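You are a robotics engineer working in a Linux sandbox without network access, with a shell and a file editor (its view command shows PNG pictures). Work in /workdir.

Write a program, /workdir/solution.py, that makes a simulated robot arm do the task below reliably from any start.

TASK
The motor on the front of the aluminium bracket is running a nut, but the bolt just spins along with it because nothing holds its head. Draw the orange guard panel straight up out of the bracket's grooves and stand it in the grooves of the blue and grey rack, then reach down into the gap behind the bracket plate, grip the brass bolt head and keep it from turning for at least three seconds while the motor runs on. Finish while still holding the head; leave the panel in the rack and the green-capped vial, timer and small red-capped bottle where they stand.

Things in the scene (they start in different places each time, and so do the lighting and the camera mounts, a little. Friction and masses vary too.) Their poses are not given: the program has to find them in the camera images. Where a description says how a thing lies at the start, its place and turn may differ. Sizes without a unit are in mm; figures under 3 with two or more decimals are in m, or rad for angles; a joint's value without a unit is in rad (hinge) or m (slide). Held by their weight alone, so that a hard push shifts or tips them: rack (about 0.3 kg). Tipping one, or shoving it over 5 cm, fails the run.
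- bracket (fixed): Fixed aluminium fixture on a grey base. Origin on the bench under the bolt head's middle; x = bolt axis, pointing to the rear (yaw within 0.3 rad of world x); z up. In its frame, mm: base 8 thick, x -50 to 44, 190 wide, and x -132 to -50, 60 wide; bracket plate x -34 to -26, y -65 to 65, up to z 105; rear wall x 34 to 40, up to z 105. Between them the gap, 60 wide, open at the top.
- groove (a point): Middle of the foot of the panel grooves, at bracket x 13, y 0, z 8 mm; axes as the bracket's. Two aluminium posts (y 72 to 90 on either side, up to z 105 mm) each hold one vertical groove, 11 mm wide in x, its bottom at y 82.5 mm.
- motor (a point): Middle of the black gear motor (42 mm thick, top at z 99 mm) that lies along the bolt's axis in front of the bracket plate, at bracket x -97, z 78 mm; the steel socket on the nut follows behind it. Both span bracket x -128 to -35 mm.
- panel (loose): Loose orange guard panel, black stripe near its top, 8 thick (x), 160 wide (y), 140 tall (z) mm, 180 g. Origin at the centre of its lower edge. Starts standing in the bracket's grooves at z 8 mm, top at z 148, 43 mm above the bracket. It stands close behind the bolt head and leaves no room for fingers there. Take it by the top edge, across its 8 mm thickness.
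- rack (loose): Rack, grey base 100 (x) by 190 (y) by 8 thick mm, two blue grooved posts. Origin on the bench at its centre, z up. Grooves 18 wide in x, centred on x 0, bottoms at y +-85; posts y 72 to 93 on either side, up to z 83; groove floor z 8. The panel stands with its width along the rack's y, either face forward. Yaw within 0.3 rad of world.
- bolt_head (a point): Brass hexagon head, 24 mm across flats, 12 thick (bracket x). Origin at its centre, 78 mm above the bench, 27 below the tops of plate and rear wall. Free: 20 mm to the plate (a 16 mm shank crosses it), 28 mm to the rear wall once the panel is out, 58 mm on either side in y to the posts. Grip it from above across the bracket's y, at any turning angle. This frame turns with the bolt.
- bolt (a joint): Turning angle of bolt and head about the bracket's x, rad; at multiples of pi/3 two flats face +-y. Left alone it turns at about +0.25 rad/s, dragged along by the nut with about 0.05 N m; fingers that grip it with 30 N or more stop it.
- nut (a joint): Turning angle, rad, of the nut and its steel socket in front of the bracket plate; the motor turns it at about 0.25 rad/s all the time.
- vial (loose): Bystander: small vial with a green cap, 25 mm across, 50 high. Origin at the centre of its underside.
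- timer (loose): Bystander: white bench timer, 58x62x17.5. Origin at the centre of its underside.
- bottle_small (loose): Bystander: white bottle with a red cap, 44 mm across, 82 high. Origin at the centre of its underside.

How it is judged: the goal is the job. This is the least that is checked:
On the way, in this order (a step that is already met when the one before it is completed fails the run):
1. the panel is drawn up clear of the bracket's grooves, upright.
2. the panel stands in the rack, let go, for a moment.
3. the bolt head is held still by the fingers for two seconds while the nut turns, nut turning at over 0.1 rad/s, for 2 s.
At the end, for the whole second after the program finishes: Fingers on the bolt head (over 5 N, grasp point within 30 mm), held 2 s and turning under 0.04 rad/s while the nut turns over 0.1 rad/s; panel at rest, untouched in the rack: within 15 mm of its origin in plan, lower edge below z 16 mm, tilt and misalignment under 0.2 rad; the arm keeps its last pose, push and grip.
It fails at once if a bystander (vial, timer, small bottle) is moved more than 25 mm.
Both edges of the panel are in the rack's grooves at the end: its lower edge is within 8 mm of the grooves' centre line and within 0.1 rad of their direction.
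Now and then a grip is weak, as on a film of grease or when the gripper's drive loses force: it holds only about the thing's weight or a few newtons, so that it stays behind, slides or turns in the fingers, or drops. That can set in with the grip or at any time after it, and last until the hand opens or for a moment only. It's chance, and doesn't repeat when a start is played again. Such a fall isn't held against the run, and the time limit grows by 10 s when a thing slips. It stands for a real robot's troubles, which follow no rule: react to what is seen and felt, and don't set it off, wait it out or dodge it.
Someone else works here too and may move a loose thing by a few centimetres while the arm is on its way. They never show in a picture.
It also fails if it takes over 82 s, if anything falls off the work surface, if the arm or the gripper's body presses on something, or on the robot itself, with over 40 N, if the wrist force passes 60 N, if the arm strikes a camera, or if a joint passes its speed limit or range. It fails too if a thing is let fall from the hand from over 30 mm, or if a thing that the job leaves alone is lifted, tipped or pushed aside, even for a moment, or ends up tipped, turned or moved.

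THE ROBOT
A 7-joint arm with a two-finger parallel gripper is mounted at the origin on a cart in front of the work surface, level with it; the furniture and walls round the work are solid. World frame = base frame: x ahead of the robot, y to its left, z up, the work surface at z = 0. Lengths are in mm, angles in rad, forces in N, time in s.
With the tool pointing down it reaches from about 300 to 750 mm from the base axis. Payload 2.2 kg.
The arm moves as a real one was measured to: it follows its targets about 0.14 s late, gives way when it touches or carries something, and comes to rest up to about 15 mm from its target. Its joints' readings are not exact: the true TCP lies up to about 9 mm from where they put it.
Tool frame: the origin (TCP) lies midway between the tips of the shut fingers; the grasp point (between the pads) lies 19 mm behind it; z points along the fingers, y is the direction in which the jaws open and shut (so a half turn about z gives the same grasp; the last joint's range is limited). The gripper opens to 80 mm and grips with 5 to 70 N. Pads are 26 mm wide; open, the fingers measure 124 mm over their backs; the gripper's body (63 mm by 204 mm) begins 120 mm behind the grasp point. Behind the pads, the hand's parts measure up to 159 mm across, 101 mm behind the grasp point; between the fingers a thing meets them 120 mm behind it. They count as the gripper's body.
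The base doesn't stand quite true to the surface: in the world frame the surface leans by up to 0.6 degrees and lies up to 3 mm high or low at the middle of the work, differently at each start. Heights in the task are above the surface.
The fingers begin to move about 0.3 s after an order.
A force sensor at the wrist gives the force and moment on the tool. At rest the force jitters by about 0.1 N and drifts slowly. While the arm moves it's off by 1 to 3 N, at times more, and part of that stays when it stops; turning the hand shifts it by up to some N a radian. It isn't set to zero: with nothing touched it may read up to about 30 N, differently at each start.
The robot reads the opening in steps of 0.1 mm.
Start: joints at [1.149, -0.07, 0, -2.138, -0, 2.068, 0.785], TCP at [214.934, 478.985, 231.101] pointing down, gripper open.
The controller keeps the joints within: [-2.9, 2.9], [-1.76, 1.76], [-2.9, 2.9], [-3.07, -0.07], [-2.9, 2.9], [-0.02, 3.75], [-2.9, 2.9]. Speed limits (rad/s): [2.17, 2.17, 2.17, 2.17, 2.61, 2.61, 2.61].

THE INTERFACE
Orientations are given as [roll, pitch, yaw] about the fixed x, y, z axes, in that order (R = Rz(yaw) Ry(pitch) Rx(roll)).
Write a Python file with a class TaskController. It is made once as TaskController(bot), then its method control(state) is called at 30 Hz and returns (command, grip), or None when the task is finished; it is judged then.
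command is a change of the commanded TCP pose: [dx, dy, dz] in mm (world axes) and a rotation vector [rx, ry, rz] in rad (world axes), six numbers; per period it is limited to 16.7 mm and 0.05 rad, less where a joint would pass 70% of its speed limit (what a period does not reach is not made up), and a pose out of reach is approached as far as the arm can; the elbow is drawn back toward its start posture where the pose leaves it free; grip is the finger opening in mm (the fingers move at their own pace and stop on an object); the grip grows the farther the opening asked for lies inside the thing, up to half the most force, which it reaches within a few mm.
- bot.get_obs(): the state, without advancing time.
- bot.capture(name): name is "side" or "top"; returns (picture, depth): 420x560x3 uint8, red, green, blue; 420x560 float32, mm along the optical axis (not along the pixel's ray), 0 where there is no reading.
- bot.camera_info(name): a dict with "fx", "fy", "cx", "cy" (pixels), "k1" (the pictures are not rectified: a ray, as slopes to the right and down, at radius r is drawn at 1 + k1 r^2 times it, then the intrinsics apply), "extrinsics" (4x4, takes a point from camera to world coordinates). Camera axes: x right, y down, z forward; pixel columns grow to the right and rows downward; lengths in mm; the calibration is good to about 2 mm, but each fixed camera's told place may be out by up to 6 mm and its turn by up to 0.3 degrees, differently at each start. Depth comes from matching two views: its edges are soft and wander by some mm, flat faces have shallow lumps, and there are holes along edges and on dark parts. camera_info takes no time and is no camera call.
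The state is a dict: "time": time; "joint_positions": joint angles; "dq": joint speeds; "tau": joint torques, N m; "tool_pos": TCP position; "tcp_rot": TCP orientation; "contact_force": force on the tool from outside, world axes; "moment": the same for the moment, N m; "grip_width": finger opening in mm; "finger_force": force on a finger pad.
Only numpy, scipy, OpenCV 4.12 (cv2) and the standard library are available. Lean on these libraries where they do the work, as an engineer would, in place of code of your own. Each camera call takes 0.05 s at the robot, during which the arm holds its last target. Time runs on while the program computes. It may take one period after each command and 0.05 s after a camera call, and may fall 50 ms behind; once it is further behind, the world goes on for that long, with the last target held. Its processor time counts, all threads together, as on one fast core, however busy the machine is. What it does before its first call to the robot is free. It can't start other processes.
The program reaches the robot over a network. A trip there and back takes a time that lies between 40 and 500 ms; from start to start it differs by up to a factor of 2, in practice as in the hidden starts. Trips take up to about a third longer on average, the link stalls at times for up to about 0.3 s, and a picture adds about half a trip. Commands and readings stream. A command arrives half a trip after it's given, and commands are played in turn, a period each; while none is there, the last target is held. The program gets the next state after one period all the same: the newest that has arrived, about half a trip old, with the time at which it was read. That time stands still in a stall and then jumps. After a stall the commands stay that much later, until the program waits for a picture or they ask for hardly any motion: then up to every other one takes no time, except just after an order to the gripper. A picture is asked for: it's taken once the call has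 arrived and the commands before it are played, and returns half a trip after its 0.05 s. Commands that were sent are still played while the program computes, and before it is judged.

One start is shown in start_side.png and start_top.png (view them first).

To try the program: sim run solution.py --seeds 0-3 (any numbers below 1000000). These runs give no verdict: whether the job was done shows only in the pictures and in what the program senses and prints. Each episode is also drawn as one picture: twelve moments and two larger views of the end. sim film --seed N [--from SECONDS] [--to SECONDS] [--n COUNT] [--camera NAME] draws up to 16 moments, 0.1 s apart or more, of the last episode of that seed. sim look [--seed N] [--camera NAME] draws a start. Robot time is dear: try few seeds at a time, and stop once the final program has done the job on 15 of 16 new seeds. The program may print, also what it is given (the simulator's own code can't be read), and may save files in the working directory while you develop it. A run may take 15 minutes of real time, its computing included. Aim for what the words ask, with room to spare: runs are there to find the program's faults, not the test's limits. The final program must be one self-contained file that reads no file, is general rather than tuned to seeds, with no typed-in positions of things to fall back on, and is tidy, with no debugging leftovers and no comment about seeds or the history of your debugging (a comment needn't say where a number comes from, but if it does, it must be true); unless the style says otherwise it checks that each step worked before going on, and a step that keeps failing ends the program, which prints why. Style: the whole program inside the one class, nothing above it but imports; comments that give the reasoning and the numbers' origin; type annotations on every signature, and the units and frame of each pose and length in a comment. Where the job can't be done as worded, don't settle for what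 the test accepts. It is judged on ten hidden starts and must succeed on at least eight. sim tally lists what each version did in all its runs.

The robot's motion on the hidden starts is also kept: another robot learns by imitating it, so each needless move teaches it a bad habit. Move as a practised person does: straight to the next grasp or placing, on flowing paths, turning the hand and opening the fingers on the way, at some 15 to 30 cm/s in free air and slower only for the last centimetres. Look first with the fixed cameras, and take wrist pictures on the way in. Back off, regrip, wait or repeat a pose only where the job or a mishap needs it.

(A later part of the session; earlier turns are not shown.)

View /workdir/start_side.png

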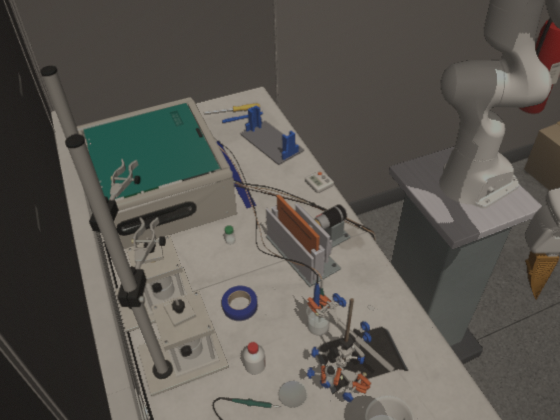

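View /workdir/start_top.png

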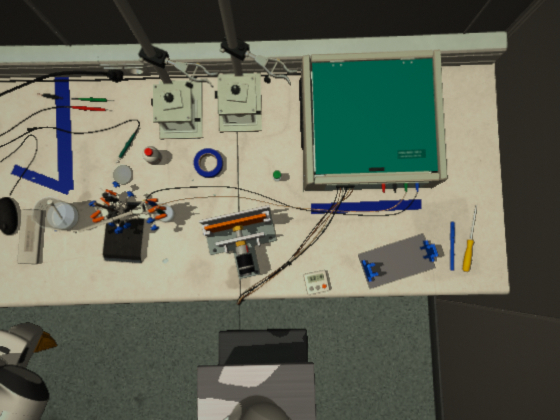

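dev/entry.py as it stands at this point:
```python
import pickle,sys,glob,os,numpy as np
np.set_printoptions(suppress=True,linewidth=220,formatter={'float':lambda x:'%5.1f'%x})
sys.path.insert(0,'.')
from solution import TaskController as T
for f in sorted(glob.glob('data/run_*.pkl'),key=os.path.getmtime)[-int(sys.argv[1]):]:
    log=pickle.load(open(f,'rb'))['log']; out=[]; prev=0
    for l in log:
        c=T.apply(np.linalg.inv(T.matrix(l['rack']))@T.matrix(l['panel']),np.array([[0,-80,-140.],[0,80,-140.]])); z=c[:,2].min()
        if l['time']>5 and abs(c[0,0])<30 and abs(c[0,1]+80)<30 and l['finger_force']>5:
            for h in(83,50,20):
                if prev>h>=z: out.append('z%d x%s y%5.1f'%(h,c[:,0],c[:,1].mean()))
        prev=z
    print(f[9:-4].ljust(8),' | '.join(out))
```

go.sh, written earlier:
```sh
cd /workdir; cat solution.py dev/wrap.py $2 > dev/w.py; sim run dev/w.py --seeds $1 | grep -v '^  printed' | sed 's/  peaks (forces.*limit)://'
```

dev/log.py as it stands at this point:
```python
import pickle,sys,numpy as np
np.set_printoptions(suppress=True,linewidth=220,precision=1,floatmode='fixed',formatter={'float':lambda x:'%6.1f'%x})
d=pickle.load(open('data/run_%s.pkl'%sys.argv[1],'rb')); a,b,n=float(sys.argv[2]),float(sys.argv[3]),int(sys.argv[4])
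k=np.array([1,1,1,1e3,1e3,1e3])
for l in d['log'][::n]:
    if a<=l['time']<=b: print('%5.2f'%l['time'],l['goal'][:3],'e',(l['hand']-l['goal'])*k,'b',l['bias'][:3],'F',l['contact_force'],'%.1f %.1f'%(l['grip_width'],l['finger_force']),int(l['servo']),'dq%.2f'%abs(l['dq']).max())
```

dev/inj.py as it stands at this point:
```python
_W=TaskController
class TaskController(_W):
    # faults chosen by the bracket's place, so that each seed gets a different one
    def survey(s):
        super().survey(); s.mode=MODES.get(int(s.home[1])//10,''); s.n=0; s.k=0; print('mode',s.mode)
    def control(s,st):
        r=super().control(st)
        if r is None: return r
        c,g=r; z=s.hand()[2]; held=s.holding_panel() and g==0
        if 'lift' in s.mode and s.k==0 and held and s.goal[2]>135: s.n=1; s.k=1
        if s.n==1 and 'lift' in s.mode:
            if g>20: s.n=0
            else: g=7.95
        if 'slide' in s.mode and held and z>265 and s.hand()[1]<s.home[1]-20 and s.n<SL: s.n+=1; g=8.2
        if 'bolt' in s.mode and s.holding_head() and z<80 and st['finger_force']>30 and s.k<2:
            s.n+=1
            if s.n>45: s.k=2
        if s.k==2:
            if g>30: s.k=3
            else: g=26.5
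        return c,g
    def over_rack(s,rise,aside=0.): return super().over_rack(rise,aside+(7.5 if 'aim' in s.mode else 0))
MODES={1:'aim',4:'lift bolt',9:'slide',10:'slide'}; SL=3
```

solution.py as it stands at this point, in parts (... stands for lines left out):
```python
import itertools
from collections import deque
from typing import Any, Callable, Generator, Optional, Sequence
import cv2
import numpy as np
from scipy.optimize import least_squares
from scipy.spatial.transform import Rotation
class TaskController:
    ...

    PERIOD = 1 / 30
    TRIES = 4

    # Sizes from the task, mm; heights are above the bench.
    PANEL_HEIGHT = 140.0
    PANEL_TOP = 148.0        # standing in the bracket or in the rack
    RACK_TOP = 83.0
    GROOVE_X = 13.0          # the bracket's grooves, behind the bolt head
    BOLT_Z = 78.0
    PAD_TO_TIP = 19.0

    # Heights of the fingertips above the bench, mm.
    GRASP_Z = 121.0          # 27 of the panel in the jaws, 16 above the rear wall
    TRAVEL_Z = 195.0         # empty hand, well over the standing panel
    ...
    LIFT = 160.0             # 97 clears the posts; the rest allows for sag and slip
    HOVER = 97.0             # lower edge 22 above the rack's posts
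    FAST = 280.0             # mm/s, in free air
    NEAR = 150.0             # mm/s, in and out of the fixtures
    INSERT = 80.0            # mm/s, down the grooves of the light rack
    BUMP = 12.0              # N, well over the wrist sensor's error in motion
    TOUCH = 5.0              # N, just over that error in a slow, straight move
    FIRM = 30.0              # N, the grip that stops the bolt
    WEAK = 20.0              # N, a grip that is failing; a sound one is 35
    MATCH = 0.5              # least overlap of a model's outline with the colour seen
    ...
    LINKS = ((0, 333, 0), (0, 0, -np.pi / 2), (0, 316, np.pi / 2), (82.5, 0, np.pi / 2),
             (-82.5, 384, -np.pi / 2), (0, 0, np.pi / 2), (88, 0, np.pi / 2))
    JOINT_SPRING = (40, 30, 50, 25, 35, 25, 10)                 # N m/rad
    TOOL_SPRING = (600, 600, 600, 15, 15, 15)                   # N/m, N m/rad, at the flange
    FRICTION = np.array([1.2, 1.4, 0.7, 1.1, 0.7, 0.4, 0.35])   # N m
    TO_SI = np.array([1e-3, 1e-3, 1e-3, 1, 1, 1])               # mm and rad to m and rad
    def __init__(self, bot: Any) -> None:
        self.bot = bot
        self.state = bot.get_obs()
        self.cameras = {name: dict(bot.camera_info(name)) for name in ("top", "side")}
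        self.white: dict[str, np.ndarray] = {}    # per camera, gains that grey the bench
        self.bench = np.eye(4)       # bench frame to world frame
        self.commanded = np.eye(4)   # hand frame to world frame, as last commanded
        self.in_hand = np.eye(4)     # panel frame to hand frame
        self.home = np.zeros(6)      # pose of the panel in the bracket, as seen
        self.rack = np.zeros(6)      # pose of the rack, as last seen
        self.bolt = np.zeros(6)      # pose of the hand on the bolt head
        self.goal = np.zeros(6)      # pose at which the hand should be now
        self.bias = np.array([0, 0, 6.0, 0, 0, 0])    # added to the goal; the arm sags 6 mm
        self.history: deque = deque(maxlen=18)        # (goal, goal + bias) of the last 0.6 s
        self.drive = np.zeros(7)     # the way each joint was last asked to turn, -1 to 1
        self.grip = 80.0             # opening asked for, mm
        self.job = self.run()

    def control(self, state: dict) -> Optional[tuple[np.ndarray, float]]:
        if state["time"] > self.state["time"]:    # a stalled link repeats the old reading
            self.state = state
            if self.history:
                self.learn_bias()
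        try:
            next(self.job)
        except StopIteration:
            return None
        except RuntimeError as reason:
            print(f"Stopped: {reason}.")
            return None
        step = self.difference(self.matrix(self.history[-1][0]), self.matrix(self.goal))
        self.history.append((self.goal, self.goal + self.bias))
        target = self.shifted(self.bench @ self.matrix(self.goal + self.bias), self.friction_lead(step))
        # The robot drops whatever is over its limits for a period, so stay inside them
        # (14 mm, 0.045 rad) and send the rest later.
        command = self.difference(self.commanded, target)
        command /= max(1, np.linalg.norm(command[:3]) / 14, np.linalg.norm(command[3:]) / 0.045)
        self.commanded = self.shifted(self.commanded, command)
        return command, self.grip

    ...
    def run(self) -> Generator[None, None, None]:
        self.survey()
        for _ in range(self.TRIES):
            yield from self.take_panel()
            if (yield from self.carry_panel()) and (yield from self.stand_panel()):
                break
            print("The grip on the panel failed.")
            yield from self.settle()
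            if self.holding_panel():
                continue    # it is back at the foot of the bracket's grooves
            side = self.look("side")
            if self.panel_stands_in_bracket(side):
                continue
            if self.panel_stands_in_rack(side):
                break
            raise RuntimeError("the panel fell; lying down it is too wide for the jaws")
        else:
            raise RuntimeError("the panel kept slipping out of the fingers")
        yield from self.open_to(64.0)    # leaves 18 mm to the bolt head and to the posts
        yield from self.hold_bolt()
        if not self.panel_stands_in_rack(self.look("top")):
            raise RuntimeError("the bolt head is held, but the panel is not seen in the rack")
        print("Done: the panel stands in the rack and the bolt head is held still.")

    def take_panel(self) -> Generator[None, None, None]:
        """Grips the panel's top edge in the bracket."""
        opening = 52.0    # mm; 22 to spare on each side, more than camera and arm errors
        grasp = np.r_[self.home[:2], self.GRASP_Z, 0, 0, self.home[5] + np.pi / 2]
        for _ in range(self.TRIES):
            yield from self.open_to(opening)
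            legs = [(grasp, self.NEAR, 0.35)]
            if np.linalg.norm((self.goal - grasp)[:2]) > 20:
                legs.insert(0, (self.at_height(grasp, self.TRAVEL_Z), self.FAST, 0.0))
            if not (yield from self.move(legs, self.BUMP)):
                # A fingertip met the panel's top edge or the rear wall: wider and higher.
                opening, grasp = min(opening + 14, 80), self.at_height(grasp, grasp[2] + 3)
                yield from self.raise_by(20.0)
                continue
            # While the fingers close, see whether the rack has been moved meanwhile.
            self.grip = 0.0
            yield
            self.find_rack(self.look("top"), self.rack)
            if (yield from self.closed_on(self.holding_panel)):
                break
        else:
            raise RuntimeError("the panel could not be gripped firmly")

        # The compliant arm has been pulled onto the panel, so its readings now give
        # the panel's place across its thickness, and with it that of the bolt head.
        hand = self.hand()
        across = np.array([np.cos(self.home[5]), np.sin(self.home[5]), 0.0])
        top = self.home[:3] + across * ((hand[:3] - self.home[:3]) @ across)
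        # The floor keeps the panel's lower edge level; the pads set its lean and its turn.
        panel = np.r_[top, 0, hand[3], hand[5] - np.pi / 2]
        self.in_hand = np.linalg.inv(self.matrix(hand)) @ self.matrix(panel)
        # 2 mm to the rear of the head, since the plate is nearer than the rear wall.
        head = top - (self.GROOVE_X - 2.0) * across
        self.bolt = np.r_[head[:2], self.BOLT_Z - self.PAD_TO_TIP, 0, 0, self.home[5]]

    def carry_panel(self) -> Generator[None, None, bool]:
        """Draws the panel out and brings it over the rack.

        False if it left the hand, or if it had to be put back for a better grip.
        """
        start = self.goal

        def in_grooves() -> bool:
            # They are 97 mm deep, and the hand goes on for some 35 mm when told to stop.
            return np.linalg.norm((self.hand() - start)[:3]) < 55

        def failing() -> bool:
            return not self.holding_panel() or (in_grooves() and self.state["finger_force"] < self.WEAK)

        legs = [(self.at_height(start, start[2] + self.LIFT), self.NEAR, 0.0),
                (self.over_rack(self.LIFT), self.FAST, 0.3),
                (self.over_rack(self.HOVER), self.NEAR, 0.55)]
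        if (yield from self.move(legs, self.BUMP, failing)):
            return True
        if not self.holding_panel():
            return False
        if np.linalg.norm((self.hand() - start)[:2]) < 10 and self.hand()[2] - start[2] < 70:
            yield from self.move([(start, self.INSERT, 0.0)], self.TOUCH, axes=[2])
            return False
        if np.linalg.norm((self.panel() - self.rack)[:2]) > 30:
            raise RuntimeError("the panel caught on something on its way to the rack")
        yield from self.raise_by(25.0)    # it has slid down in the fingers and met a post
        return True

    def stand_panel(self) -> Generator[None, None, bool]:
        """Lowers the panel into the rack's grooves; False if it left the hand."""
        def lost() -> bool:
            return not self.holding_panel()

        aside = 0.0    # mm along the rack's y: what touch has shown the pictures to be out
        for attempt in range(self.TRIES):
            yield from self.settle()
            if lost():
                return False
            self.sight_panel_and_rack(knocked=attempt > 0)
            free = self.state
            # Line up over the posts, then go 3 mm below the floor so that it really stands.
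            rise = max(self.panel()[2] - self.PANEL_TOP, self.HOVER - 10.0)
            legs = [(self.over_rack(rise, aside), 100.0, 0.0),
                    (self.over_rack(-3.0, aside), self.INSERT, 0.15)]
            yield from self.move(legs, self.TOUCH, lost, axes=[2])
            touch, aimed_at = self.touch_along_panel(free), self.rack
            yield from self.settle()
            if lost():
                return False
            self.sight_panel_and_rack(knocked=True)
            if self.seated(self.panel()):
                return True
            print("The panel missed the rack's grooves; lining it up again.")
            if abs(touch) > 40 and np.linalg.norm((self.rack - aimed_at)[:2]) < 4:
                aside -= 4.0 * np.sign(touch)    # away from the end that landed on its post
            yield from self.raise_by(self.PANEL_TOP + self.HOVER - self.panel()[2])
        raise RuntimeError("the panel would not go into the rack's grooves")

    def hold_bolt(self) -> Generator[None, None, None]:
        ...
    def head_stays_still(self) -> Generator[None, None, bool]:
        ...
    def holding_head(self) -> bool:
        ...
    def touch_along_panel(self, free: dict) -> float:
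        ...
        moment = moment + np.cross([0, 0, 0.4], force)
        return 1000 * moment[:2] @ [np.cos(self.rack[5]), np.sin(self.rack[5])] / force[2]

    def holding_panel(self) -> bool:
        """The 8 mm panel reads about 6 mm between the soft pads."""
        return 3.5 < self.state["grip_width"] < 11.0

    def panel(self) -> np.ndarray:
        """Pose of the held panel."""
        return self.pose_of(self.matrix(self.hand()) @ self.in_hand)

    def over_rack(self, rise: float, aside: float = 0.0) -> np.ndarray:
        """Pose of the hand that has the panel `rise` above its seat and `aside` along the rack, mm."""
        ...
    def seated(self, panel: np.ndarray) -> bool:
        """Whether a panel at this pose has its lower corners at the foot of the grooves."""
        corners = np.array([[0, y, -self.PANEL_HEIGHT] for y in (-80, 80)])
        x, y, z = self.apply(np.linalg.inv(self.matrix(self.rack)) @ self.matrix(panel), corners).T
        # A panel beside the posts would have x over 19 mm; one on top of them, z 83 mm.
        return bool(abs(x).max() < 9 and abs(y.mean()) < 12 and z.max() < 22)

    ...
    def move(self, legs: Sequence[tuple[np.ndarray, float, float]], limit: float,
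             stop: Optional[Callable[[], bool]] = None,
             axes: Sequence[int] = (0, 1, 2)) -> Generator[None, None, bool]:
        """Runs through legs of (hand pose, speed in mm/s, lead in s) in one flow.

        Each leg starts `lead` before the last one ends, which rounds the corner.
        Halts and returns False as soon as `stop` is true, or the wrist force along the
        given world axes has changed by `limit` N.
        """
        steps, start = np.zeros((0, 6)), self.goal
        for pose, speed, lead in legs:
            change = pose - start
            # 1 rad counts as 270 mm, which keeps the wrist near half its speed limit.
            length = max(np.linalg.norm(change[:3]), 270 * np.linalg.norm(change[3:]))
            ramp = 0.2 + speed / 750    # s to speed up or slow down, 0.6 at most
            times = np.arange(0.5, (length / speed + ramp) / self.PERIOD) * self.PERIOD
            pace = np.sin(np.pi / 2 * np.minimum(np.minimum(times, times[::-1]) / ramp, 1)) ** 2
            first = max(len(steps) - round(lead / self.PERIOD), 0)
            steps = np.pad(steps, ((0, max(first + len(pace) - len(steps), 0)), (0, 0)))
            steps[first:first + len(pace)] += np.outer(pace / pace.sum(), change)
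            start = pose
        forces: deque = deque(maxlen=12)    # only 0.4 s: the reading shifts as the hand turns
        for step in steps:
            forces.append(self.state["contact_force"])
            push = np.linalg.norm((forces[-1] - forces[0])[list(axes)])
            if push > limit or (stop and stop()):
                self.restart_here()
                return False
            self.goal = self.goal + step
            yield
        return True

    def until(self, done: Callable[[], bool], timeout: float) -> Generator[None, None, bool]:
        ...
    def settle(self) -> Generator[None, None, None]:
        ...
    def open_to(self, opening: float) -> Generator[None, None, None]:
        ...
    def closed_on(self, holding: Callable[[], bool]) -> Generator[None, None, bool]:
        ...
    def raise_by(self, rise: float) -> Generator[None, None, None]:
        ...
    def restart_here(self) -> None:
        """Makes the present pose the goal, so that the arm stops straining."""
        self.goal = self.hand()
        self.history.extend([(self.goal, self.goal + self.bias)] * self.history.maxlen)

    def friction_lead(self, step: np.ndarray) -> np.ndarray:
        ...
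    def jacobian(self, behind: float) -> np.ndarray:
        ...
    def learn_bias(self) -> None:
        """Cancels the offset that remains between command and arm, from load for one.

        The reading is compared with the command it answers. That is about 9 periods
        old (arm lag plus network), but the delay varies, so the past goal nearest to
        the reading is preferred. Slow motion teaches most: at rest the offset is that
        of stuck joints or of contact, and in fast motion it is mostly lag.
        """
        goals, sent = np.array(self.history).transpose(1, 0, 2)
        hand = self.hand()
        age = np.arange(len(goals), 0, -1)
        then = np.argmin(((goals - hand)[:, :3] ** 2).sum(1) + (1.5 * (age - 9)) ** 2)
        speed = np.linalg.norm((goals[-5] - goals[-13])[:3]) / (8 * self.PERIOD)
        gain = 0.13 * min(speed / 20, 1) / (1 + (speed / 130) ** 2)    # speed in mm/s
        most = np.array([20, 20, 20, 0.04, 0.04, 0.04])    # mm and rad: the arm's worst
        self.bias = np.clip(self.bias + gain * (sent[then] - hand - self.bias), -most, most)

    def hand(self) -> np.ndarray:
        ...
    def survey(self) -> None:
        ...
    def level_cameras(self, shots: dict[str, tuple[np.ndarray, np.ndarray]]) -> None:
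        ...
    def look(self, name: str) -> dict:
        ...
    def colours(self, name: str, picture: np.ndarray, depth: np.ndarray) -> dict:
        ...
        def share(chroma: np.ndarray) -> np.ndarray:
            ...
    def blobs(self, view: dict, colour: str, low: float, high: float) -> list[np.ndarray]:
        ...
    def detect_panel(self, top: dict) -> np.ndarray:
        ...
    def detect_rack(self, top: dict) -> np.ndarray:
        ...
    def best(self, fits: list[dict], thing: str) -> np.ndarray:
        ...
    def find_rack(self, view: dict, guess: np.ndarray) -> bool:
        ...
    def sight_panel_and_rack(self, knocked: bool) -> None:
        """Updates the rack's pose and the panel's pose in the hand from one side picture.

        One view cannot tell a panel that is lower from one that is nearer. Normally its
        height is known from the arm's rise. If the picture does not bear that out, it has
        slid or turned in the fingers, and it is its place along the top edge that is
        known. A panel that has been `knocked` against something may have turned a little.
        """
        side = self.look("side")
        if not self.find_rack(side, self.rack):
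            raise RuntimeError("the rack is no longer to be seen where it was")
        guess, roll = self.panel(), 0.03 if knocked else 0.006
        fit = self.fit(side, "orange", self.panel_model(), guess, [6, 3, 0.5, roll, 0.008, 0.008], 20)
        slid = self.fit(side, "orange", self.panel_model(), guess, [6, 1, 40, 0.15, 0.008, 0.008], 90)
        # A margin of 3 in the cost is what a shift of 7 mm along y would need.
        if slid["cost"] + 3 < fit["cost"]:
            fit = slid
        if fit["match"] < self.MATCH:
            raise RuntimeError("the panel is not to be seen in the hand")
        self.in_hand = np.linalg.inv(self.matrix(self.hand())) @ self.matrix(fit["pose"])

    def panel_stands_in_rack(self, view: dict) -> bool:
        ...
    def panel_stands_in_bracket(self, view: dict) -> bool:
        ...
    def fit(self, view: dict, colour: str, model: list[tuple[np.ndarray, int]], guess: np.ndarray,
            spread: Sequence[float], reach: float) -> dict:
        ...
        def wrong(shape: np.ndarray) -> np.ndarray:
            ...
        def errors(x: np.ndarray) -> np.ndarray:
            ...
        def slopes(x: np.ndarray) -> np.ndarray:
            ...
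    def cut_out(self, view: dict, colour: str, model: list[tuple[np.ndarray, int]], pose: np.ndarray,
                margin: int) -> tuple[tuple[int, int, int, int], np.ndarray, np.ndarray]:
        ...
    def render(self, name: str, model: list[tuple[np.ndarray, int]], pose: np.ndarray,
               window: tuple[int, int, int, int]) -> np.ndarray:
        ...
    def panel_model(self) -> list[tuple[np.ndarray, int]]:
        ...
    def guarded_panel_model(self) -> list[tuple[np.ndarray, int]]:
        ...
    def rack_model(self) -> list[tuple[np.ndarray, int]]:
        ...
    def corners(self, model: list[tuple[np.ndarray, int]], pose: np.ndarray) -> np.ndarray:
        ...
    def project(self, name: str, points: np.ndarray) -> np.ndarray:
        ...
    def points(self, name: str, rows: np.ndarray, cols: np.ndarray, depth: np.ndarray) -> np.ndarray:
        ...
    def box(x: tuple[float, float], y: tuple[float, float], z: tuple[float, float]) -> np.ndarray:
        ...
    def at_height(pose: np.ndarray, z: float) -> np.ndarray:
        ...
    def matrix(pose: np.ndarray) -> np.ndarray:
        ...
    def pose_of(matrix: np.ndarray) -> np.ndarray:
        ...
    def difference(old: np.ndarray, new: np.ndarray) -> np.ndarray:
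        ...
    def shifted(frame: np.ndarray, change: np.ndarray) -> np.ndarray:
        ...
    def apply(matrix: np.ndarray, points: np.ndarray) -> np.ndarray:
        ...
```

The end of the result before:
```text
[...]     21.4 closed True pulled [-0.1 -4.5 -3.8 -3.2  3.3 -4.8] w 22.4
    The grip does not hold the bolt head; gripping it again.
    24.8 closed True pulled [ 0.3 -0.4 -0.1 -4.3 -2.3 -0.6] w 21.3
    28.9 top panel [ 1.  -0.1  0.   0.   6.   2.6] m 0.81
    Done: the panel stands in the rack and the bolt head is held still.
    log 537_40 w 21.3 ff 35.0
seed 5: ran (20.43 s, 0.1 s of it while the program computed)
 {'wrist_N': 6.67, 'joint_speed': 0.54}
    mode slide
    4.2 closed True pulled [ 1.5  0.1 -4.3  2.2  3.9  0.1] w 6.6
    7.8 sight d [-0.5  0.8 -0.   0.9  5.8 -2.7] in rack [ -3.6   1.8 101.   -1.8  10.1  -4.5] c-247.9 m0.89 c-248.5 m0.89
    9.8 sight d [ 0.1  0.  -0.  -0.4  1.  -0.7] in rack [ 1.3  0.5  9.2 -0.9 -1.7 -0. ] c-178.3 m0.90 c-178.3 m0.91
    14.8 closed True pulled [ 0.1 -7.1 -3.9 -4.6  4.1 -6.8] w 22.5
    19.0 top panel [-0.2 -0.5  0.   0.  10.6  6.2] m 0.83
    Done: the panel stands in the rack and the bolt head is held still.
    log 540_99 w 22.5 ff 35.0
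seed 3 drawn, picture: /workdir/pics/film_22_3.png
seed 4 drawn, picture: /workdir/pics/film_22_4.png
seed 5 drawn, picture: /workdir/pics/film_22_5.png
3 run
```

```bash
cd /workdir; python3 dev/log.py 537_40 4.3 11.5 3 | cut -c1-185
```

```text
 4.32 [ 540.6   39.6  117.2] e [   0.0    0.0   -0.0    0.0    0.0    0.0] b [  -0.6    0.2    3.0] F [  -0.3   -2.2   -3.9] 6.6 31.0 1 dq0.08
 4.42 [ 540.6   39.6  118.9] e [   0.1   -0.2   -1.9   -0.3   -0.8   -0.6] b [  -0.6    0.2    3.0] F [  -3.2   -1.6   -2.9] 6.3 35.0 1 dq0.08
 4.52 [ 540.6   39.6  125.4] e [   0.2   -0.1   -8.6    0.0   -1.6   -0.6] b [  -0.6    0.2    3.0] F [  -3.4   -1.2   -2.4] 6.3 35.0 1 dq0.10
 4.62 [ 540.6   39.6  137.4] e [   0.2    0.0  -20.7    0.2   -2.3   -0.1] b [  -0.6    0.2    3.1] F [  -3.6   -1.3   -1.0] 6.3 35.0 1 dq0.10
 4.72 [ 540.6   39.6  152.2] e [   0.3    0.0  -35.5   -0.0   -2.4    0.7] b [  -0.7    0.2    3.4] F [  -4.6   -1.2   -0.3] 6.2 35.0 1 dq0.10
 4.82 [ 540.6   39.6  167.2] e [   0.2    0.0  -50.4    0.1   -2.1    1.3] b [  -0.7    0.2    4.0] F [  -2.9   -1.2   -3.5] 6.2 35.0 1 dq0.09
 4.92 [ 540.6   39.6  182.2] e [   0.2   -0.2  -63.9    3.1    0.6    2.0] b [  -0.8    0.2    4.5] F [  -3.4   -0.8   -4.5] 6.3 34.9 1 dq0.19
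 5.02 [ 540.6   39.6  197.2] e [   0.6   -0.2  -72.7    9.1    4.4    2.4] b [  -0.8    0.2    4.9] F [  -3.7   -1.0   -5.0] 6.3 34.9 1 dq0.31
 5.12 [ 540.6   39.6  212.2] e [   1.2    0.3  -75.7   13.4    6.3    2.3] b [  -0.9    0.2    5.0] F [  -3.9   -1.3   -5.0] 6.3 34.9 1 dq0.40
 5.22 [ 542.1   40.6  152.5] e [   0.0    0.0    0.0    0.0    0.0    0.0] b [  -1.1    0.1    5.0] F [  -3.4   -1.1   -4.3] 7.1 17.5 1 dq0.43
 5.32 [ 542.0   40.5  151.0] e [  -0.1    0.6   19.1    0.8   -1.8    0.3] b [  -1.1    0.1    5.0] F [  -3.9   -1.0   -3.5] 8.0 3.2 1 dq0.40
 5.42 [ 541.8   40.4  145.6] e [  -0.3    0.9   41.8    1.7   -3.0    0.9] b [  -1.1    0.1    4.8] F [  -4.8   -0.9   -3.9] 8.0 2.8 1 dq0.38
 5.52 [ 541.4   40.2  137.6] e [  -0.5    0.9   65.9    3.1   -3.3    1.3] b [  -1.0    0.0   -0.9] F [  -4.1   -0.7   -4.2] 8.0 2.9 1 dq0.34
 5.62 [ 541.3   41.2  211.2] e [   0.1   -0.0    0.7   -1.4   -0.9   -0.2] b [  -0.8   -0.1  -12.4] F [  -5.1   -0.9    0.7] 8.0 1.4 1 dq0.07
 5.72 [ 541.3   41.2  211.2] e [   1.1   -0.6  -12.5   -9.0   -1.4   -0.9] b [  -0.8   -0.1  -12.4] F [  -4.4   -1.6    1.6] 8.0 0.6 1 dq0.74
 5.82 [ 541.3   41.2  211.2] e [   0.3   -1.6  -41.9  -12.2    3.9   -0.7] b [  -0.8   -0.1  -12.4] F [  -5.5   -2.0   -2.5] 8.0 0.5 1 dq0.65
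 5.92 [ 541.3   41.2  211.2] e [  -1.2   -2.7  -70.0   -7.3   13.4    0.3] b [  -0.8   -0.1  -12.4] F [  -5.0   -2.2   -4.4] 8.0 0.5 1 dq0.41
 6.02 [ 541.3   41.2  211.2] e [  -0.7   -2.9  -77.6   -0.0   19.0    1.1] b [  -0.8   -0.1  -12.4] F [  -4.7   -0.4   -7.2] 8.0 1.5 1 dq0.31
 6.12 [ 541.3   41.2  211.2] e [   1.2   -1.8  -60.7    7.2   18.1    1.2] b [  -0.8   -0.1  -12.4] F [  -4.7   -0.9   -4.3] 8.0 0.5 1 dq0.54
 6.22 [ 541.3   41.2  211.2] e [   5.3   -0.4  -37.5   -2.2    9.3    1.1] b [  -0.8   -0.1  -12.4] F [  -3.6   -0.3   -0.1] 8.7 0.0 1 dq0.30
 6.32 [ 541.3   41.2  211.0] e [   6.1    0.1  -22.3  -12.0    1.1    0.7] b [  -0.8   -0.1  -12.4] F [  -5.0   -1.3    0.2] 16.5 0.0 1 dq0.19
 6.42 [ 541.2   41.2  207.9] e [   5.6    0.2  -14.1  -14.7   -1.9    0.3] b [  -0.8   -0.1  -12.4] F [  -4.8   -1.2   -0.7] 26.2 0.0 1 dq0.06
 6.52 [ 540.8   41.1  199.4] e [   5.6    0.2   -5.7  -13.5   -1.8    0.3] b [  -0.9   -0.1  -12.1] F [  -4.7   -1.0   -1.7] 36.2 0.0 1 dq0.05
 6.62 [ 540.2   41.0  186.1] e [   6.0    0.5    7.6  -12.1   -1.6    0.8] b [  -2.2   -0.2  -10.8] F [  -4.8   -0.9   -1.4] 46.2 0.0 1 dq0.05
 6.72 [ 539.5   40.9  171.1] e [   6.6    0.7   22.5  -11.1   -1.5    1.2] b [  -3.6   -0.3  -10.6] F [  -4.6   -1.1   -1.5] 51.3 0.0 1 dq0.05
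 6.82 [ 538.9   40.8  156.1] e [   6.3    0.8   36.6   -8.3   -0.8    1.5] b [  -4.2   -0.4  -10.4] F [  -4.3   -0.6   -1.4] 51.9 0.0 1 dq0.05
 6.92 [ 538.2   40.7  141.3] e [   4.8    0.6   47.5   -3.5    0.9    1.5] b [  -4.3   -0.4  -10.5] F [  -4.5   -0.6   -0.4] 52.0 0.0 1 dq0.13
 7.02 [ 537.7   40.7  129.3] e [   3.6    0.3   50.9   -1.5    2.2    1.4] b [  -4.3   -0.4  -10.6] F [  -4.0   -0.7   -0.6] 52.0 0.0 1 dq0.27
 7.12 [ 537.4   40.6  122.7] e [   1.9   -0.1   44.2    0.2    4.1    1.2] b [  -4.3   -0.3  -10.7] F [  -4.4   -1.2   -1.8] 52.0 0.0 1 dq0.35
 7.22 [ 537.3   40.6  121.0] e [   0.2    0.2   30.1    2.6    3.5   -1.3] b [  -4.1   -0.3  -10.7] F [  -4.7   -1.5   -1.6] 52.0 0.0 1 dq0.39
 7.32 [ 537.3   40.6  121.0] e [  -3.4   -0.1  -17.1    9.9    5.4   -0.0] b [  -3.8   -0.4  -10.8] F [  -3.8   -1.1   -0.9] 52.0 0.0 1 dq0.38
 7.79 [ 537.3   40.6  121.0] e [  -3.4   -0.1  -17.1   10.0    5.2   -0.1] b [  -3.6   -0.4   -9.7] F [  -5.8   -0.8   -0.6] 52.0 0.9 1 dq0.01
 7.89 [ 537.3   40.6  121.0] e [  -3.3   -0.1  -17.1    9.7    5.0   -0.1] b [  -3.6   -0.4   -9.7] F [  -4.3   -0.7   -1.9] 50.8 0.0 1 dq0.02
 7.99 [ 537.3   40.6  121.0] e [  -2.7   -0.2  -16.9    8.1    4.3   -0.4] b [  -3.6   -0.4   -9.7] F [  -4.6   -0.4   -1.6] 42.7 0.0 1 dq0.02
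 8.09 [ 537.3   40.6  121.0] e [  -2.4   -0.2  -16.9    7.4    3.7   -0.7] b [  -3.6   -0.4   -9.7] F [  -4.6   -0.7   -1.9] 33.0 0.0 1 dq0.03
 8.19 [ 537.3   40.6  121.0] e [  -2.4   -0.2  -16.9    7.3    3.4   -0.8] b [  -3.6   -0.4   -9.7] F [  -4.5   -0.7   -1.7] 23.0 0.0 1 dq0.03
 8.29 [ 537.3   40.6  121.0] e [   0.5   -0.9  -16.1   -1.2    0.4   -2.4] b [  -3.6   -0.4   -9.7] F [  -0.1   -1.7   -4.6] 13.0 2.3 1 dq0.14
 8.39 [ 540.6   38.8  105.8] e [   0.1   -0.3   -0.2   -0.3   -0.2   -0.5] b [  -3.6   -0.4   -9.7] F [  -3.3   -1.0   -3.6] 6.4 35.0 1 dq0.03
 8.49 [ 540.6   38.8  108.8] e [   0.0   -0.2   -3.4    0.1   -0.4   -0.5] b [  -3.6   -0.4   -9.7] F [  -2.9   -1.5   -2.5] 6.4 35.0 1 dq0.02
 8.59 [ 541.3   38.4  104.0] e [   0.0    0.0    0.0    0.0    0.0    0.0] b [  -3.6   -0.3   -9.7] F [  -5.2   -0.6    6.0] 6.4 35.0 1 dq0.02
 8.69 [ 541.3   38.4  104.0] e [  -0.2    0.1    0.1    0.6   -0.1    0.0] b [  -3.6   -0.3   -9.7] F [  -4.8   -1.1    2.9] 6.4 35.0 1 dq0.02
 8.79 [ 541.3   38.4  104.0] e [  -0.2    0.1    0.1    0.7   -0.3   -0.0] b [  -3.6   -0.3   -9.7] F [  -5.0   -1.4    4.0] 6.4 35.0 1 dq0.02
 8.89 [ 541.3   38.4  104.0] e [  -0.2    0.1    0.1    0.9   -0.5   -0.1] b [  -3.6   -0.3   -9.7] F [  -5.1   -1.3    4.4] 6.4 35.0 1 dq0.02
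 8.99 [ 541.3   38.4  104.0] e [  -0.2    0.1    0.1    1.0   -0.8   -0.2] b [  -3.6   -0.3   -9.7] F [  -5.0   -1.3    4.7] 6.6 28.4 1 dq0.02
 9.09 [ 541.3   38.4  104.0] e [  -1.9    0.0   -1.3    4.1   -0.0   -0.3] b [  -3.6   -0.3   -9.7] F [  -4.5   -1.2   -0.8] 13.3 0.0 1 dq0.07
 9.19 [ 541.0   38.6  105.2] e [  -5.0   -0.3   -5.3    9.5    1.5   -0.8] b [  -3.6   -0.3   -9.7] F [  -5.3   -0.8   -1.7] 22.9 0.0 1 dq0.05
 9.29 [ 539.9   39.2  110.0] e [  -5.7   -1.0  -11.5    9.3    1.3   -2.2] b [  -3.6   -0.3   -9.6] F [  -4.9   -1.2   -1.8] 32.8 0.0 1 dq0.02
 9.39 [ 538.2   40.1  117.1] e [  -4.3   -1.7  -18.7    4.5   -0.4   -4.2] b [  -2.8   -0.3   -9.1] F [  -4.7   -1.1   -1.5] 42.8 0.0 1 dq0.02
 9.49 [ 537.4   40.5  120.5] e [  -4.7   -1.7  -21.8    6.6    0.6   -3.5] b [  -0.5   -0.4   -7.4] F [  -5.7   -1.9    1.0] 50.2 26.7 1 dq0.09
 9.59 [ 537.3   40.6  121.0] e [  -4.5   -1.6  -19.5   10.3    1.3   -3.6] b [   1.0   -0.5   -6.5] F [  -6.2   -1.7   -0.6] 51.4 6.4 1 dq0.15
 9.88 [ 537.3   40.6  121.0] e [   0.7    0.8  -11.0    3.3   -2.5   -0.2] b [   1.5   -0.6   -5.9] F [  -4.9   -1.1   -1.1] 52.0 0.0 1 dq0.02
 9.97 [ 537.3   40.6  121.0] e [   1.3    0.9  -10.5    2.2   -2.9   -0.2] b [   1.5   -0.6   -5.7] F [  -4.7   -1.0   -1.4] 52.0 0.0 1 dq0.01
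10.07 [ 537.3   40.6  121.0] e [   1.3    0.7  -10.5    2.2   -3.0   -0.5] b [   1.5   -0.6   -5.7] F [  -4.8   -0.9   -1.6] 49.3 0.0 1 dq0.01
10.18 [ 537.3   40.6  121.0] e [   1.3    0.6  -10.5    2.3   -3.1   -0.8] b [   1.5   -0.6   -5.7] F [  -4.8   -1.0   -1.5] 40.4 0.0 1 dq0.01
10.28 [ 537.3   40.6  121.0] e [   1.3    0.6  -10.5    2.3   -3.3   -0.8] b [   1.5   -0.6   -5.7] F [  -4.9   -0.8   -1.6] 30.5 0.0 1 dq0.01
10.38 [ 537.3   40.6  121.0] e [   1.3    0.7  -10.5    2.4   -3.4   -0.8] b [   1.5   -0.6   -5.7] F [  -4.9   -0.9   -1.6] 20.5 0.0 1 dq0.01
10.47 [ 537.3   40.6  121.0] e [   2.0    0.4  -10.2    0.2   -3.4   -0.2] b [   1.5   -0.6   -5.7] F [  -0.9   -1.6   -3.9] 10.5 2.1 1 dq0.09
10.57 [ 541.1   40.2  111.9] e [  -0.1   -0.2   -0.2    0.4    0.1   -0.4] b [   1.5   -0.6   -5.7] F [  -3.3   -1.0   -3.9] 6.4 34.9 1 dq0.02
10.68 [ 541.1   40.2  115.0] e [  -0.1   -0.2   -3.3    0.5   -0.1   -0.5] b [   1.5   -0.6   -5.7] F [  -3.5   -1.1   -3.5] 6.4 34.9 1 dq0.01
10.78 [ 541.1   40.2  123.4] e [  -0.2   -0.4  -12.2    1.1    0.0   -0.8] b [   1.5   -0.6   -5.7] F [  -3.5   -1.2   -3.4] 6.4 34.9 1 dq0.02
10.88 [ 541.1   40.2  136.8] e [  -0.2   -0.6  -25.8    1.4   -0.0   -1.3] b [   1.6   -0.4   -5.5] F [  -3.7   -0.9   -3.3] 6.4 34.9 1 dq0.01
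10.97 [ 541.1   40.2  151.7] e [  -0.1   -0.6  -40.5    1.6   -0.1   -1.2] b [   1.6   -0.3   -5.0] F [  -4.4   -0.8   -4.2] 6.4 34.9 1 dq0.05
11.07 [ 541.1   40.2  166.7] e [   0.3   -0.2  -52.1    4.8    0.5   -0.8] b [   1.5   -0.3   -4.7] F [  -4.8   -0.5   -4.5] 6.4 34.9 1 dq0.23
11.18 [ 541.1   40.2  181.7] e [   1.0    0.4  -57.2    9.0    0.9   -0.1] b [   1.4   -0.4   -4.4] F [  -4.6   -1.3   -4.3] 6.4 34.9 1 dq0.37
11.28 [ 541.1   40.2  196.7] e [   1.7    1.2  -56.9   10.3   -0.3    0.7] b [   1.2   -0.5   -4.2] F [  -4.9   -0.9   -3.5] 6.4 34.9 1 dq0.40
11.38 [ 541.1   40.2  211.7] e [   2.2    1.6  -54.2    8.6   -2.3    1.5] b [   0.9   -0.7   -4.3] F [  -5.8   -0.2   -3.8] 6.4 34.9 1 dq0.39
11.47 [ 541.1   40.2  226.7] e [   1.9    1.5  -51.7    6.0   -3.5    2.1] b [   0.7   -0.9   -4.2] F [  -3.9   -0.2   -4.0] 6.4 34.9 1 dq0.38
```

```bash
cd /workdir; python3 - <<'E'
s=open('solution.py').read()
def rep(a,b):
    global s
    assert s.count(a)==1,a
    s=s.replace(a,b)
def between(a,b,new):
    global s
    i=s.index(a); j=s.index(b,i); s=s[:i]+new+s[j:]
rep("            if self.history:\n                self.learn_bias()","            self.learn_bias()")
rep('''        goals, sent = np.array''','''        if len(self.history) < self.history.maxlen:
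            return    # the arm is still answering commands from before a restart
        goals, sent = np.array''')
rep('''        self.history.extend([(self.goal, self.goal + self.bias)] * self.history.maxlen)
''','''        self.history.clear()
        self.history.append((self.goal, self.goal + self.bias))
''')
rep('''            if push > limit or (stop and stop()):
                self.restart_here()
                return False
''','''            if push > limit:
                self.restart_here()
                return False
            if stop and stop():
                return False
''')
between("        def in_grooves","        legs = [(self.at_height(start",'''        def in_grooves() -> bool:
            # They are 97 mm deep. The goal counts: the lagging hand will still get there.
            return np.linalg.norm((self.goal - start)[:3]) < 80

        def failing() -> bool:
            return self.panel_lost() or (in_grooves() and self.state["finger_force"] < self.WEAK)

''')
between("        if not self.holding_panel():\n            return False\n        if np.linalg.norm((self.hand() - start)","        if np.linalg.norm((self.panel() - self.rack)",'''        if self.panel_lost():
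            return False
        if in_grooves():
            yield from self.move([(start, self.INSERT, 0.0)], self.BUMP, self.panel_lost)
            return False
''')
rep('''        def lost() -> bool:
            return not self.holding_panel()

''','')
s=s.replace("if lost():","if self.panel_lost():").replace("self.TOUCH, lost,","self.TOUCH, self.panel_lost,")
rep('''    def panel(self)''','''    def panel_lost(self) -> bool:
        return not self.holding_panel()

    def panel(self)''')
rep("    RACK_TOP = 83.0\n","    RACK_TOP = 83.0\n")
open('solution.py','w').write(s)
E
cat > dev/slid.py <<'E'
import pickle,sys,glob,os,time,numpy as np
sys.path.insert(0,'.')
from solution import TaskController as T
np.set_printoptions(suppress=True,linewidth=220,formatter={'float':lambda x:'%5.1f'%x})
for k in('511_114','524_56','502_110','540_99','529_37'):
    d=pickle.load(open('data/run_%s.pkl'%k,'rb')); c=T.__new__(T); c.cameras=d['cams']; c.white=d['white']; M=c.matrix; I=np.linalg.inv
    t,n,p,D=[s for s in d['shots'] if s[1]=='side' and s[0]>5][0]; v=c.colours(n,p,D); l=[l for l in d['log'] if l['time']>=t][0]
    c.look=lambda n:v; c.hand=lambda:l['hand']; c.rack=l['rack']; c.in_hand=I(M(l['hand']))@M(l['panel']); c.sight_panel_and_rack(False); P=c.panel(); out=[]
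    for dz,r in((3,0),(6,0),(12,0),(25,0),(0,.05),(10,.12),(10,-.12),(-60,0)):
        c.in_hand=I(M(l['hand']))@M(P)@M(np.r_[0,0,dz,r,0,0]); c.sight_panel_and_rack(False)
        out.append(str(c.apply(I(M(P))@M(c.panel()),np.array([[0,0,-140.]]))[0]+[0,0,140]))
    print(k.ljust(8),*out)
E
python3 dev/slid.py; sed -i "s/^MODES=.*/MODES={4:'lift',9:'slide'}; SL=14/; s/s.goal\[2\]>135/s.goal[2]>119/; s/g=8.2/g=7.93/; s/if 'lift' in s.mode and s.k==0 and held and s.goal\[2\]>119/if 'lift' in s.mode and s.k==0 and held and st['finger_force']>30/" dev/inj.py; bash dev/go.sh 4-5 dev/inj.py
```

```text
511_114  [  1.0   2.6   2.9] [  1.9   4.3   5.9] [ -0.0   0.7  -0.5] [ -0.1   0.3  -0.9] [  1.2   6.6   0.2] [ -0.1   0.6  -0.9] [ -0.3  -0.4  -1.1] [ -0.6  -0.9  -2.0]
524_56   [ -0.1   1.7   3.0] [  0.0   2.7   5.9] [  0.0   6.8   0.5] [ -0.1   3.5  -0.2] [  0.0   7.1   0.2] [  0.5  19.4  11.0] [ -0.5 -10.8  -5.3] [ -0.2  -0.6  -2.6]
502_110  [  0.2   0.9   3.0] [  0.4   1.8   6.0] [  0.8   2.7  12.0] [  0.2   2.1   0.3] [  0.5   6.9   0.2] [  1.8  18.7  11.0] [ -0.3  -3.0  -1.5] [ -0.1  -0.4  -2.1]
540_99   [  0.3   1.6   3.0] [  0.8   3.2   5.9] [  0.5   5.1   0.9] [  0.6   5.5   0.9] [  0.6   6.5   0.2] [  3.1  19.5  11.0] [  0.3   3.4   0.3] [  0.4   4.4   0.3]
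529_37   [  1.6   2.4   2.9] [  3.1   4.4   5.8] [  0.5   1.8   0.3] [  0.5   1.8   0.3] [  1.4   5.6   0.2] [  0.5   2.0   0.2] [  0.4   1.3   0.1] [  0.4   1.6   0.1]
seed 4: ran (24.57 s, 0.12 s of it while the program computed)
 {'wrist_N': 18.28, 'joint_speed': 0.52}
    mode lift
    4.3 closed True pulled [ 3.3 -0.9 -3.8 -3.3  4.1 -1. ] w 6.6
    4.9 move stopped [ 540.8   39.5  118.3   -0.     4.7 1315.6] [-3.3 -0.8 -4.6] w 7.1 ff 18.1
    5.9 move stopped [ 541.4   40.5  149.2  -14.7   -3.1 1315.4] [-8.2 -3.4 16.4] w 8.0 ff 10.0
    The grip on the panel failed.
    8.3 closed True pulled [  3.   -2.   -1.  -10.9  -3.9  -3.2] w 6.2
    11.7 sight d [-2.   0.4 -0.   0.5  2.3 -1.3] in rack [ -5.4   2.2 100.9  -2.3   8.5  -5.7] c-412.2 m0.94 c-412.3 m0.94
    13.8 sight d [ 0.   0.  -0.   4.   0.4 -0.9] in rack [ 0.4  1.   7.8  3.5  0.2 -3.6] c-290.6 m0.93 c-290.6 m0.93
    19.0 closed True pulled [-0.1 -4.6 -3.7 -3.6  3.3 -5.5] w 21.5
    23.2 top panel [ 0.2 -0.1  0.   0.   8.   3.4] m 0.80
    Done: the panel stands in the rack and the bolt head is held still.
    log 537_40 w 21.5 ff 35.0
seed 5: ran (20.46 s, 0.11 s of it while the program computed)
 {'wrist_N': 6.0, 'joint_speed': 0.54}
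    mode slide
    4.2 closed True pulled [ 1.5  0.2 -4.3  2.4  3.9  0.1] w 6.6
    7.8 sight d [-0.5  0.4  0.   0.7  6.1 -2.6] in rack [ -3.7   1.3 100.5  -2.   10.5  -4.4] c-246.7 m0.89 c-247.1 m0.89
    9.9 sight d [-0.2  0.2 -0.   0.2  0.7 -0.6] in rack [ 0.6  0.6  8.  -0.3 -0.7  0.4] c-178.2 m0.92 c-178.2 m0.92
    14.9 closed True pulled [ 0.1 -7.  -3.8 -4.5  4.1 -6.8] w 22.5
    19.1 top panel [-0.6 -0.4  0.   0.   8.9  6. ] m 0.84
    Done: the panel stands in the rack and the bolt head is held still.
    log 540_99 w 22.5 ff 35.0
seed 4 drawn, picture: /workdir/pics/film_24_4.png
seed 5 drawn, picture: /workdir/pics/film_24_5.png
2 run
```

```bash
cd /workdir; python3 - <<'E'
s=open('solution.py').read()
def rep(a,b):
    global s
    assert s.count(a)==1,a
    s=s.replace(a,b)
rep('''        self.job = self.run()''','''        self.weakest = np.inf        # least finger force since the panel was last located, N
        self.job = self.run()''')
rep('''            self.learn_bias()
''','''            self.weakest = min(self.weakest, state["finger_force"])
            self.learn_bias()
''')
rep('''@ self.matrix(panel)
        # 2 mm''','''@ self.matrix(panel)
        self.weakest = np.inf
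        # 2 mm''')
rep('''if slid["cost"] + 3 < fit["cost"]:''','''if self.weakest < self.WEAK or slid["cost"] + 3 < fit["cost"]:''')
rep('''@ self.matrix(fit["pose"])
''','''@ self.matrix(fit["pose"])
        self.weakest = np.inf
''')
rep('''height is known from the arm's rise. If the picture does not bear that out, it has
        slid or turned in the fingers, and it is its place along the top edge that is
        known. A panel that has been `knocked` against something may have turned a little.''','''height is known from the arm's rise. If the grip has weakened or the picture does
        not bear that height out, the panel has slid or turned in the fingers, and what is
        known is its place along the top edge. If `knocked`, it may have turned a little.''')
rep('''            yield from self.settle()
            if self.holding_panel():''','''            yield from self.settle()
            self.restart_here()
            if self.holding_panel():''')
rep("TRIES = 4","TRIES = 5")
rep("    RACK_TOP = 83.0\n","    RACK_TOP = 83.0\n")
open('solution.py','w').write(s)
E
bash dev/go.sh 10-17 | grep -v drawn;  python3 dev/entry.py 8
```

```text
seed 10: ran (23.75 s, 0.13 s of it while the program computed)
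 {'wrist_N': 7.17, 'joint_speed': 0.59}
    4.3 closed True pulled [ 4.2 -0.5 -3.9 -5.4  2.4 -0.3] w 6.4
    4.5 move stopped [ 543.    98.9  116.6   -4.5    0.8 1358.6] [1.8 6.7 5. ] w 7.4 ff 13.5
    The grip on the panel failed.
    6.8 closed True pulled [ 3.8 -0.3  0.1 -4.3 -1.3  1.2] w 6.2
    10.7 sight d [-0.1  0.5 -0.   0.2  0.5 -0. ] in rack [  0.1  -0.6 100.7  -2.2   7.3  -3.9] c-245.3 m0.95 c-245.4 m0.94
    12.9 sight d [-0.5  0.1 -0.   0.6  0.4  0.2] in rack [ 0.8  1.   8.2  1.2 -2.7 -0.1] c-173.9 m0.93 c-173.9 m0.93
    18.1 closed True pulled [-1.  -8.6 -4.5 -8.1  6.4 -6.7] w 19.5
    22.3 top panel [ 0.9 -0.1  0.   0.  13.   7.2] m 0.86
    Done: the panel stands in the rack and the bolt head is held still.
    log 538_99 w 19.4 ff 35.0
seed 11: ran (21.16 s, 0.11 s of it while the program computed)
 {'wrist_N': 6.37, 'joint_speed': 0.53}
    4.5 closed True pulled [ 0.9 -0.8 -3.3  2.9  8.2  0.7] w 6.1
    8.0 sight d [ 2.9  0.9 -0.   0.4  2.8  0.7] in rack [ 5.6  0.8 99.1  0.8  8.5  0.2] c-327.4 m0.96 c-327.7 m0.96
    10.2 sight d [-0.2  0.3 -0.   0.9  0.1 -0.2] in rack [-0.8  0.8  8.1  0.1  0.2 -0.7] c-234.5 m0.94 c-234.5 m0.94
    15.5 closed True pulled [ -1.4  -4.2  -1.9   0.    3.5 -10.9] w 21.8
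    19.8 top panel [-0.   0.8  0.   0.  13.5 10.4] m 0.87
    Done: the panel stands in the rack and the bolt head is held still.
    log 514_-13 w 21.8 ff 35.0
seed 12: ran (21.51 s, 0.12 s of it while the program computed)
 {'wrist_N': 7.53, 'joint_speed': 0.55}
    4.4 closed True pulled [ 1.6 -0.2 -4.6  2.1  6.3  0.8] w 6.3
    8.1 sight d [ 1.3  1.  -0.   0.6  2.  -0.3] in rack [  1.8   0.2 100.3  -1.1  10.1  -8.3] c-390.3 m0.94 c-390.5 m0.94
    10.4 sight d [-0.3  0.  -0.   1.3  0.9 -1. ] in rack [ 1.2  1.1  8.1  1.5 -2.4 -2.1] c-284.6 m0.93 c-284.7 m0.93
    15.8 closed True pulled [-0.3 -5.1 -4.5 -4.   4.3 -6.1] w 21.3
    20.1 top panel [0.5 0.1 0.  0.  6.3 9.1] m 0.85
    Done: the panel stands in the rack and the bolt head is held still.
    log 522_89 w 21.3 ff 35.0
seed 13: ran (24.43 s, 0.27 s of it while the program computed)
 {'wrist_N': 7.91, 'joint_speed': 0.6}; upsets: ['rack was moved 32 mm at 7.4 s']
    4.3 closed True pulled [ 2.9 -0.4 -3.5 -2.   5.5  0.7] w 6.1
    8.2 side rack d [-17.5 -26.9   0.    0.    0.   -1.4] m 0.89
    8.2 sight d [-0.  -0.1 -0.   0.1 -0.9 -1.4] in rack [ 20.3  24.6 101.   -1.5   7.6   0.6] c-461.4 m0.95 c-461.4 m0.95
    9.5 move stopped [ 439.  -330.7  187.6  -10.2    6.2 1657. ] [-0.9  5.6  9.2] w 6.1 ff 35.0
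    9.8 sight d [ 0.1 -1.   0.  39.6  3.3  1.2] in rack [  3.7   5.   77.3  37.2 -15.7   3.1] c-474.9 m0.95 c-476.9 m0.95
    The panel missed the rack's grooves; lining it up again.
    11.0 sight d [  0.6  -0.3  -0.  -25.4  -1.4  -0.8] in rack [  4.1   3.2 108.2  17.4 -19.2  -0. ] c-497.4 m0.95 c-497.9 m0.95
    13.2 sight d [-0.4  0.3 -0.   3.9  0.4 -0.6] in rack [-0.1 -3.3  7.2  1.7  1.5  0.4] c-339.3 m0.94 c-339.4 m0.94
    18.5 closed True pulled [ 0.5 -4.8 -4.3 -2.6  4.  -5.3] w 22.2
    23.0 top panel [-0.2 -0.5  0.   0.   4.7  0.1] m 0.84
    Done: the panel stands in the rack and the bolt head is held still.
    log 510_86 w 22.2 ff 35.0
seed 14: ran (20.69 s, 0.17 s of it while the program computed)
 {'wrist_N': 5.89, 'joint_speed': 0.54}
    4.2 closed True pulled [ 1.5 -0.1 -3.9  4.5  3.6  2.1] w 6.2
    8.0 sight d [ 0.8 -0.2  0.   0.1  1.1 -0. ] in rack [  0.6   0.  101.4  -3.4   8.1  -4.2] c-134.3 m0.88 c-134.4 m0.87
    10.2 sight d [-0.1  0.1 -0.   0.4  0.5  0. ] in rack [ 0.5  1.   7.6  0.2 -0.6  2.4] c-88.9 m0.90 c-89.0 m0.90
    15.1 closed True pulled [ 1.3 -4.8 -3.8 -2.4  1.9 -4.9] w 22.7
    19.3 top panel [ 0.7  0.5  0.   0.  11.1  8.5] m 0.86
    Done: the panel stands in the rack and the bolt head is held still.
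    log 531_87 w 22.5 ff 35.0
seed 15: ran (21.15 s, 0.11 s of it while the program computed)
 {'wrist_N': 5.92, 'joint_speed': 0.54}
    4.3 closed True pulled [ 4.5 -0.5 -3.2 -6.3  6.8  1.6] w 6.2
    8.3 sight d [-0.9  0.   0.   0.4  1.2 -1.6] in rack [ 1.  -0.7 99.8 -0.3  6.5 -1.9] c-235.0 m0.91 c-235.2 m0.91
    10.4 sight d [-0.7  0.3 -0.  -0.5  0.7 -0.5] in rack [-0.6  1.   7.5 -0.6  0.2 -1.1] c-153.1 m0.91 c-153.1 m0.91
    15.5 closed True pulled [ 1.1 -7.7 -2.5 -0.1  3.  -8.1] w 22.5
    19.8 top panel [-0.1  1.6  0.   0.  12.2  8.6] m 0.85
    Done: the panel stands in the rack and the bolt head is held still.
    log 511_58 w 22.5 ff 35.0
seed 16: ran (21.24 s, 0.06 s of it while the program computed)
 {'wrist_N': 7.79, 'joint_speed': 0.59}; upsets: ['rack was moved 20 mm at 7.5 s']
    4.4 closed True pulled [ 1.8 -0.1 -4.1  4.5  4.5  2.5] w 6.2
    8.2 side rack d [21.6 -5.   0.   0.   0.   5.7] m 0.86
    8.2 sight d [ 2.4 -1.2  0.   0.   1.9 -0.7] in rack [-17.9   4.   99.7  -1.1   9.4  -2.9] c-399.1 m0.92 c-399.2 m0.92
    10.5 sight d [-0.3 -0.8  0.   1.7  1.9 -1.5] in rack [ 2.1  0.6  8.1  1.8 -2.3 -1.5] c-282.1 m0.92 c-282.1 m0.92
    15.6 closed True pulled [ 0.6 -2.3 -4.   0.1  2.7 -5.7] w 22.7
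    19.8 top rack d [  0.6   1.8   0.    0.    0.  -11. ] m 0.78
    19.8 top panel [11.   2.   0.   0.  62.6 11.4] m 0.89
    Done: the panel stands in the rack and the bolt head is held still.
    log 528_79 w 22.6 ff 35.0
seed 17: ran (21.97 s, 0.11 s of it while the program computed)
 {'wrist_N': 5.22, 'joint_speed': 0.6}
    4.3 closed True pulled [ 5.  -0.4 -3.5 -7.7  2.9 -0.3] w 6.3
    8.5 sight d [-2.4 -1.1  0.   0.1 -0.3 -0.1] in rack [ -1.7  -1.9 100.4  -0.5   7.7  -0.6] c-428.7 m0.95 c-428.9 m0.95
    10.7 sight d [-1.  -0.5  0.   3.8  0.1 -0.5] in rack [-0.4 -0.3  6.1  3.8 -1.7 -2. ] c-304.0 m0.94 c-304.1 m0.94
    16.2 closed True pulled [ 0.6 -3.9 -3.2 -3.4  2.2 -3.7] w 21.5
    20.6 top panel [ 0.5  0.   0.   0.  -7.1  2. ] m 0.82
    Done: the panel stands in the rack and the bolt head is held still.
    log 532_86 w 21.5 ff 35.0
8 run
522_89   z83 x[  0.4   0.1] y  0.6 | z50 x[ -1.1  -1.3] y  1.6 | z20 x[ -0.4  -0.5] y  0.6
514_-13  z83 x[  1.6   2.0] y  0.6 | z50 x[ -2.0  -2.2] y  2.9 | z20 x[ -1.4  -1.7] y  0.9
538_99   z83 x[  0.2   0.1] y  1.5 | z50 x[ -0.8  -0.9] y  1.3 | z20 x[ -0.2  -0.3] y  0.6
510_86   z83 x[  1.9   1.8] y  3.5 | z83 x[  1.3   1.3] y -4.3 | z50 x[  0.1   0.0] y -4.5 | z20 x[ -0.8  -1.0] y -4.7
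531_87   z83 x[ -0.3  -0.4] y  0.9 | z50 x[ -0.8  -0.9] y  0.8 | z20 x[ -0.3  -0.3] y  0.3
532_86   z83 x[  0.9   1.0] y  1.7 | z50 x[ -0.2  -0.2] y  1.7 | z20 x[  0.1   0.0] y  0.7
511_58   z83 x[  1.1   1.3] y  1.2 | z50 x[ -1.1  -0.9] y  2.3 | z20 x[ -0.7  -0.6] y  0.8
528_79   z83 x[  0.7   1.0] y  0.3 | z50 x[  0.5   0.8] y -0.4 | z20 x[ -0.1  -0.0] y  0.4
```

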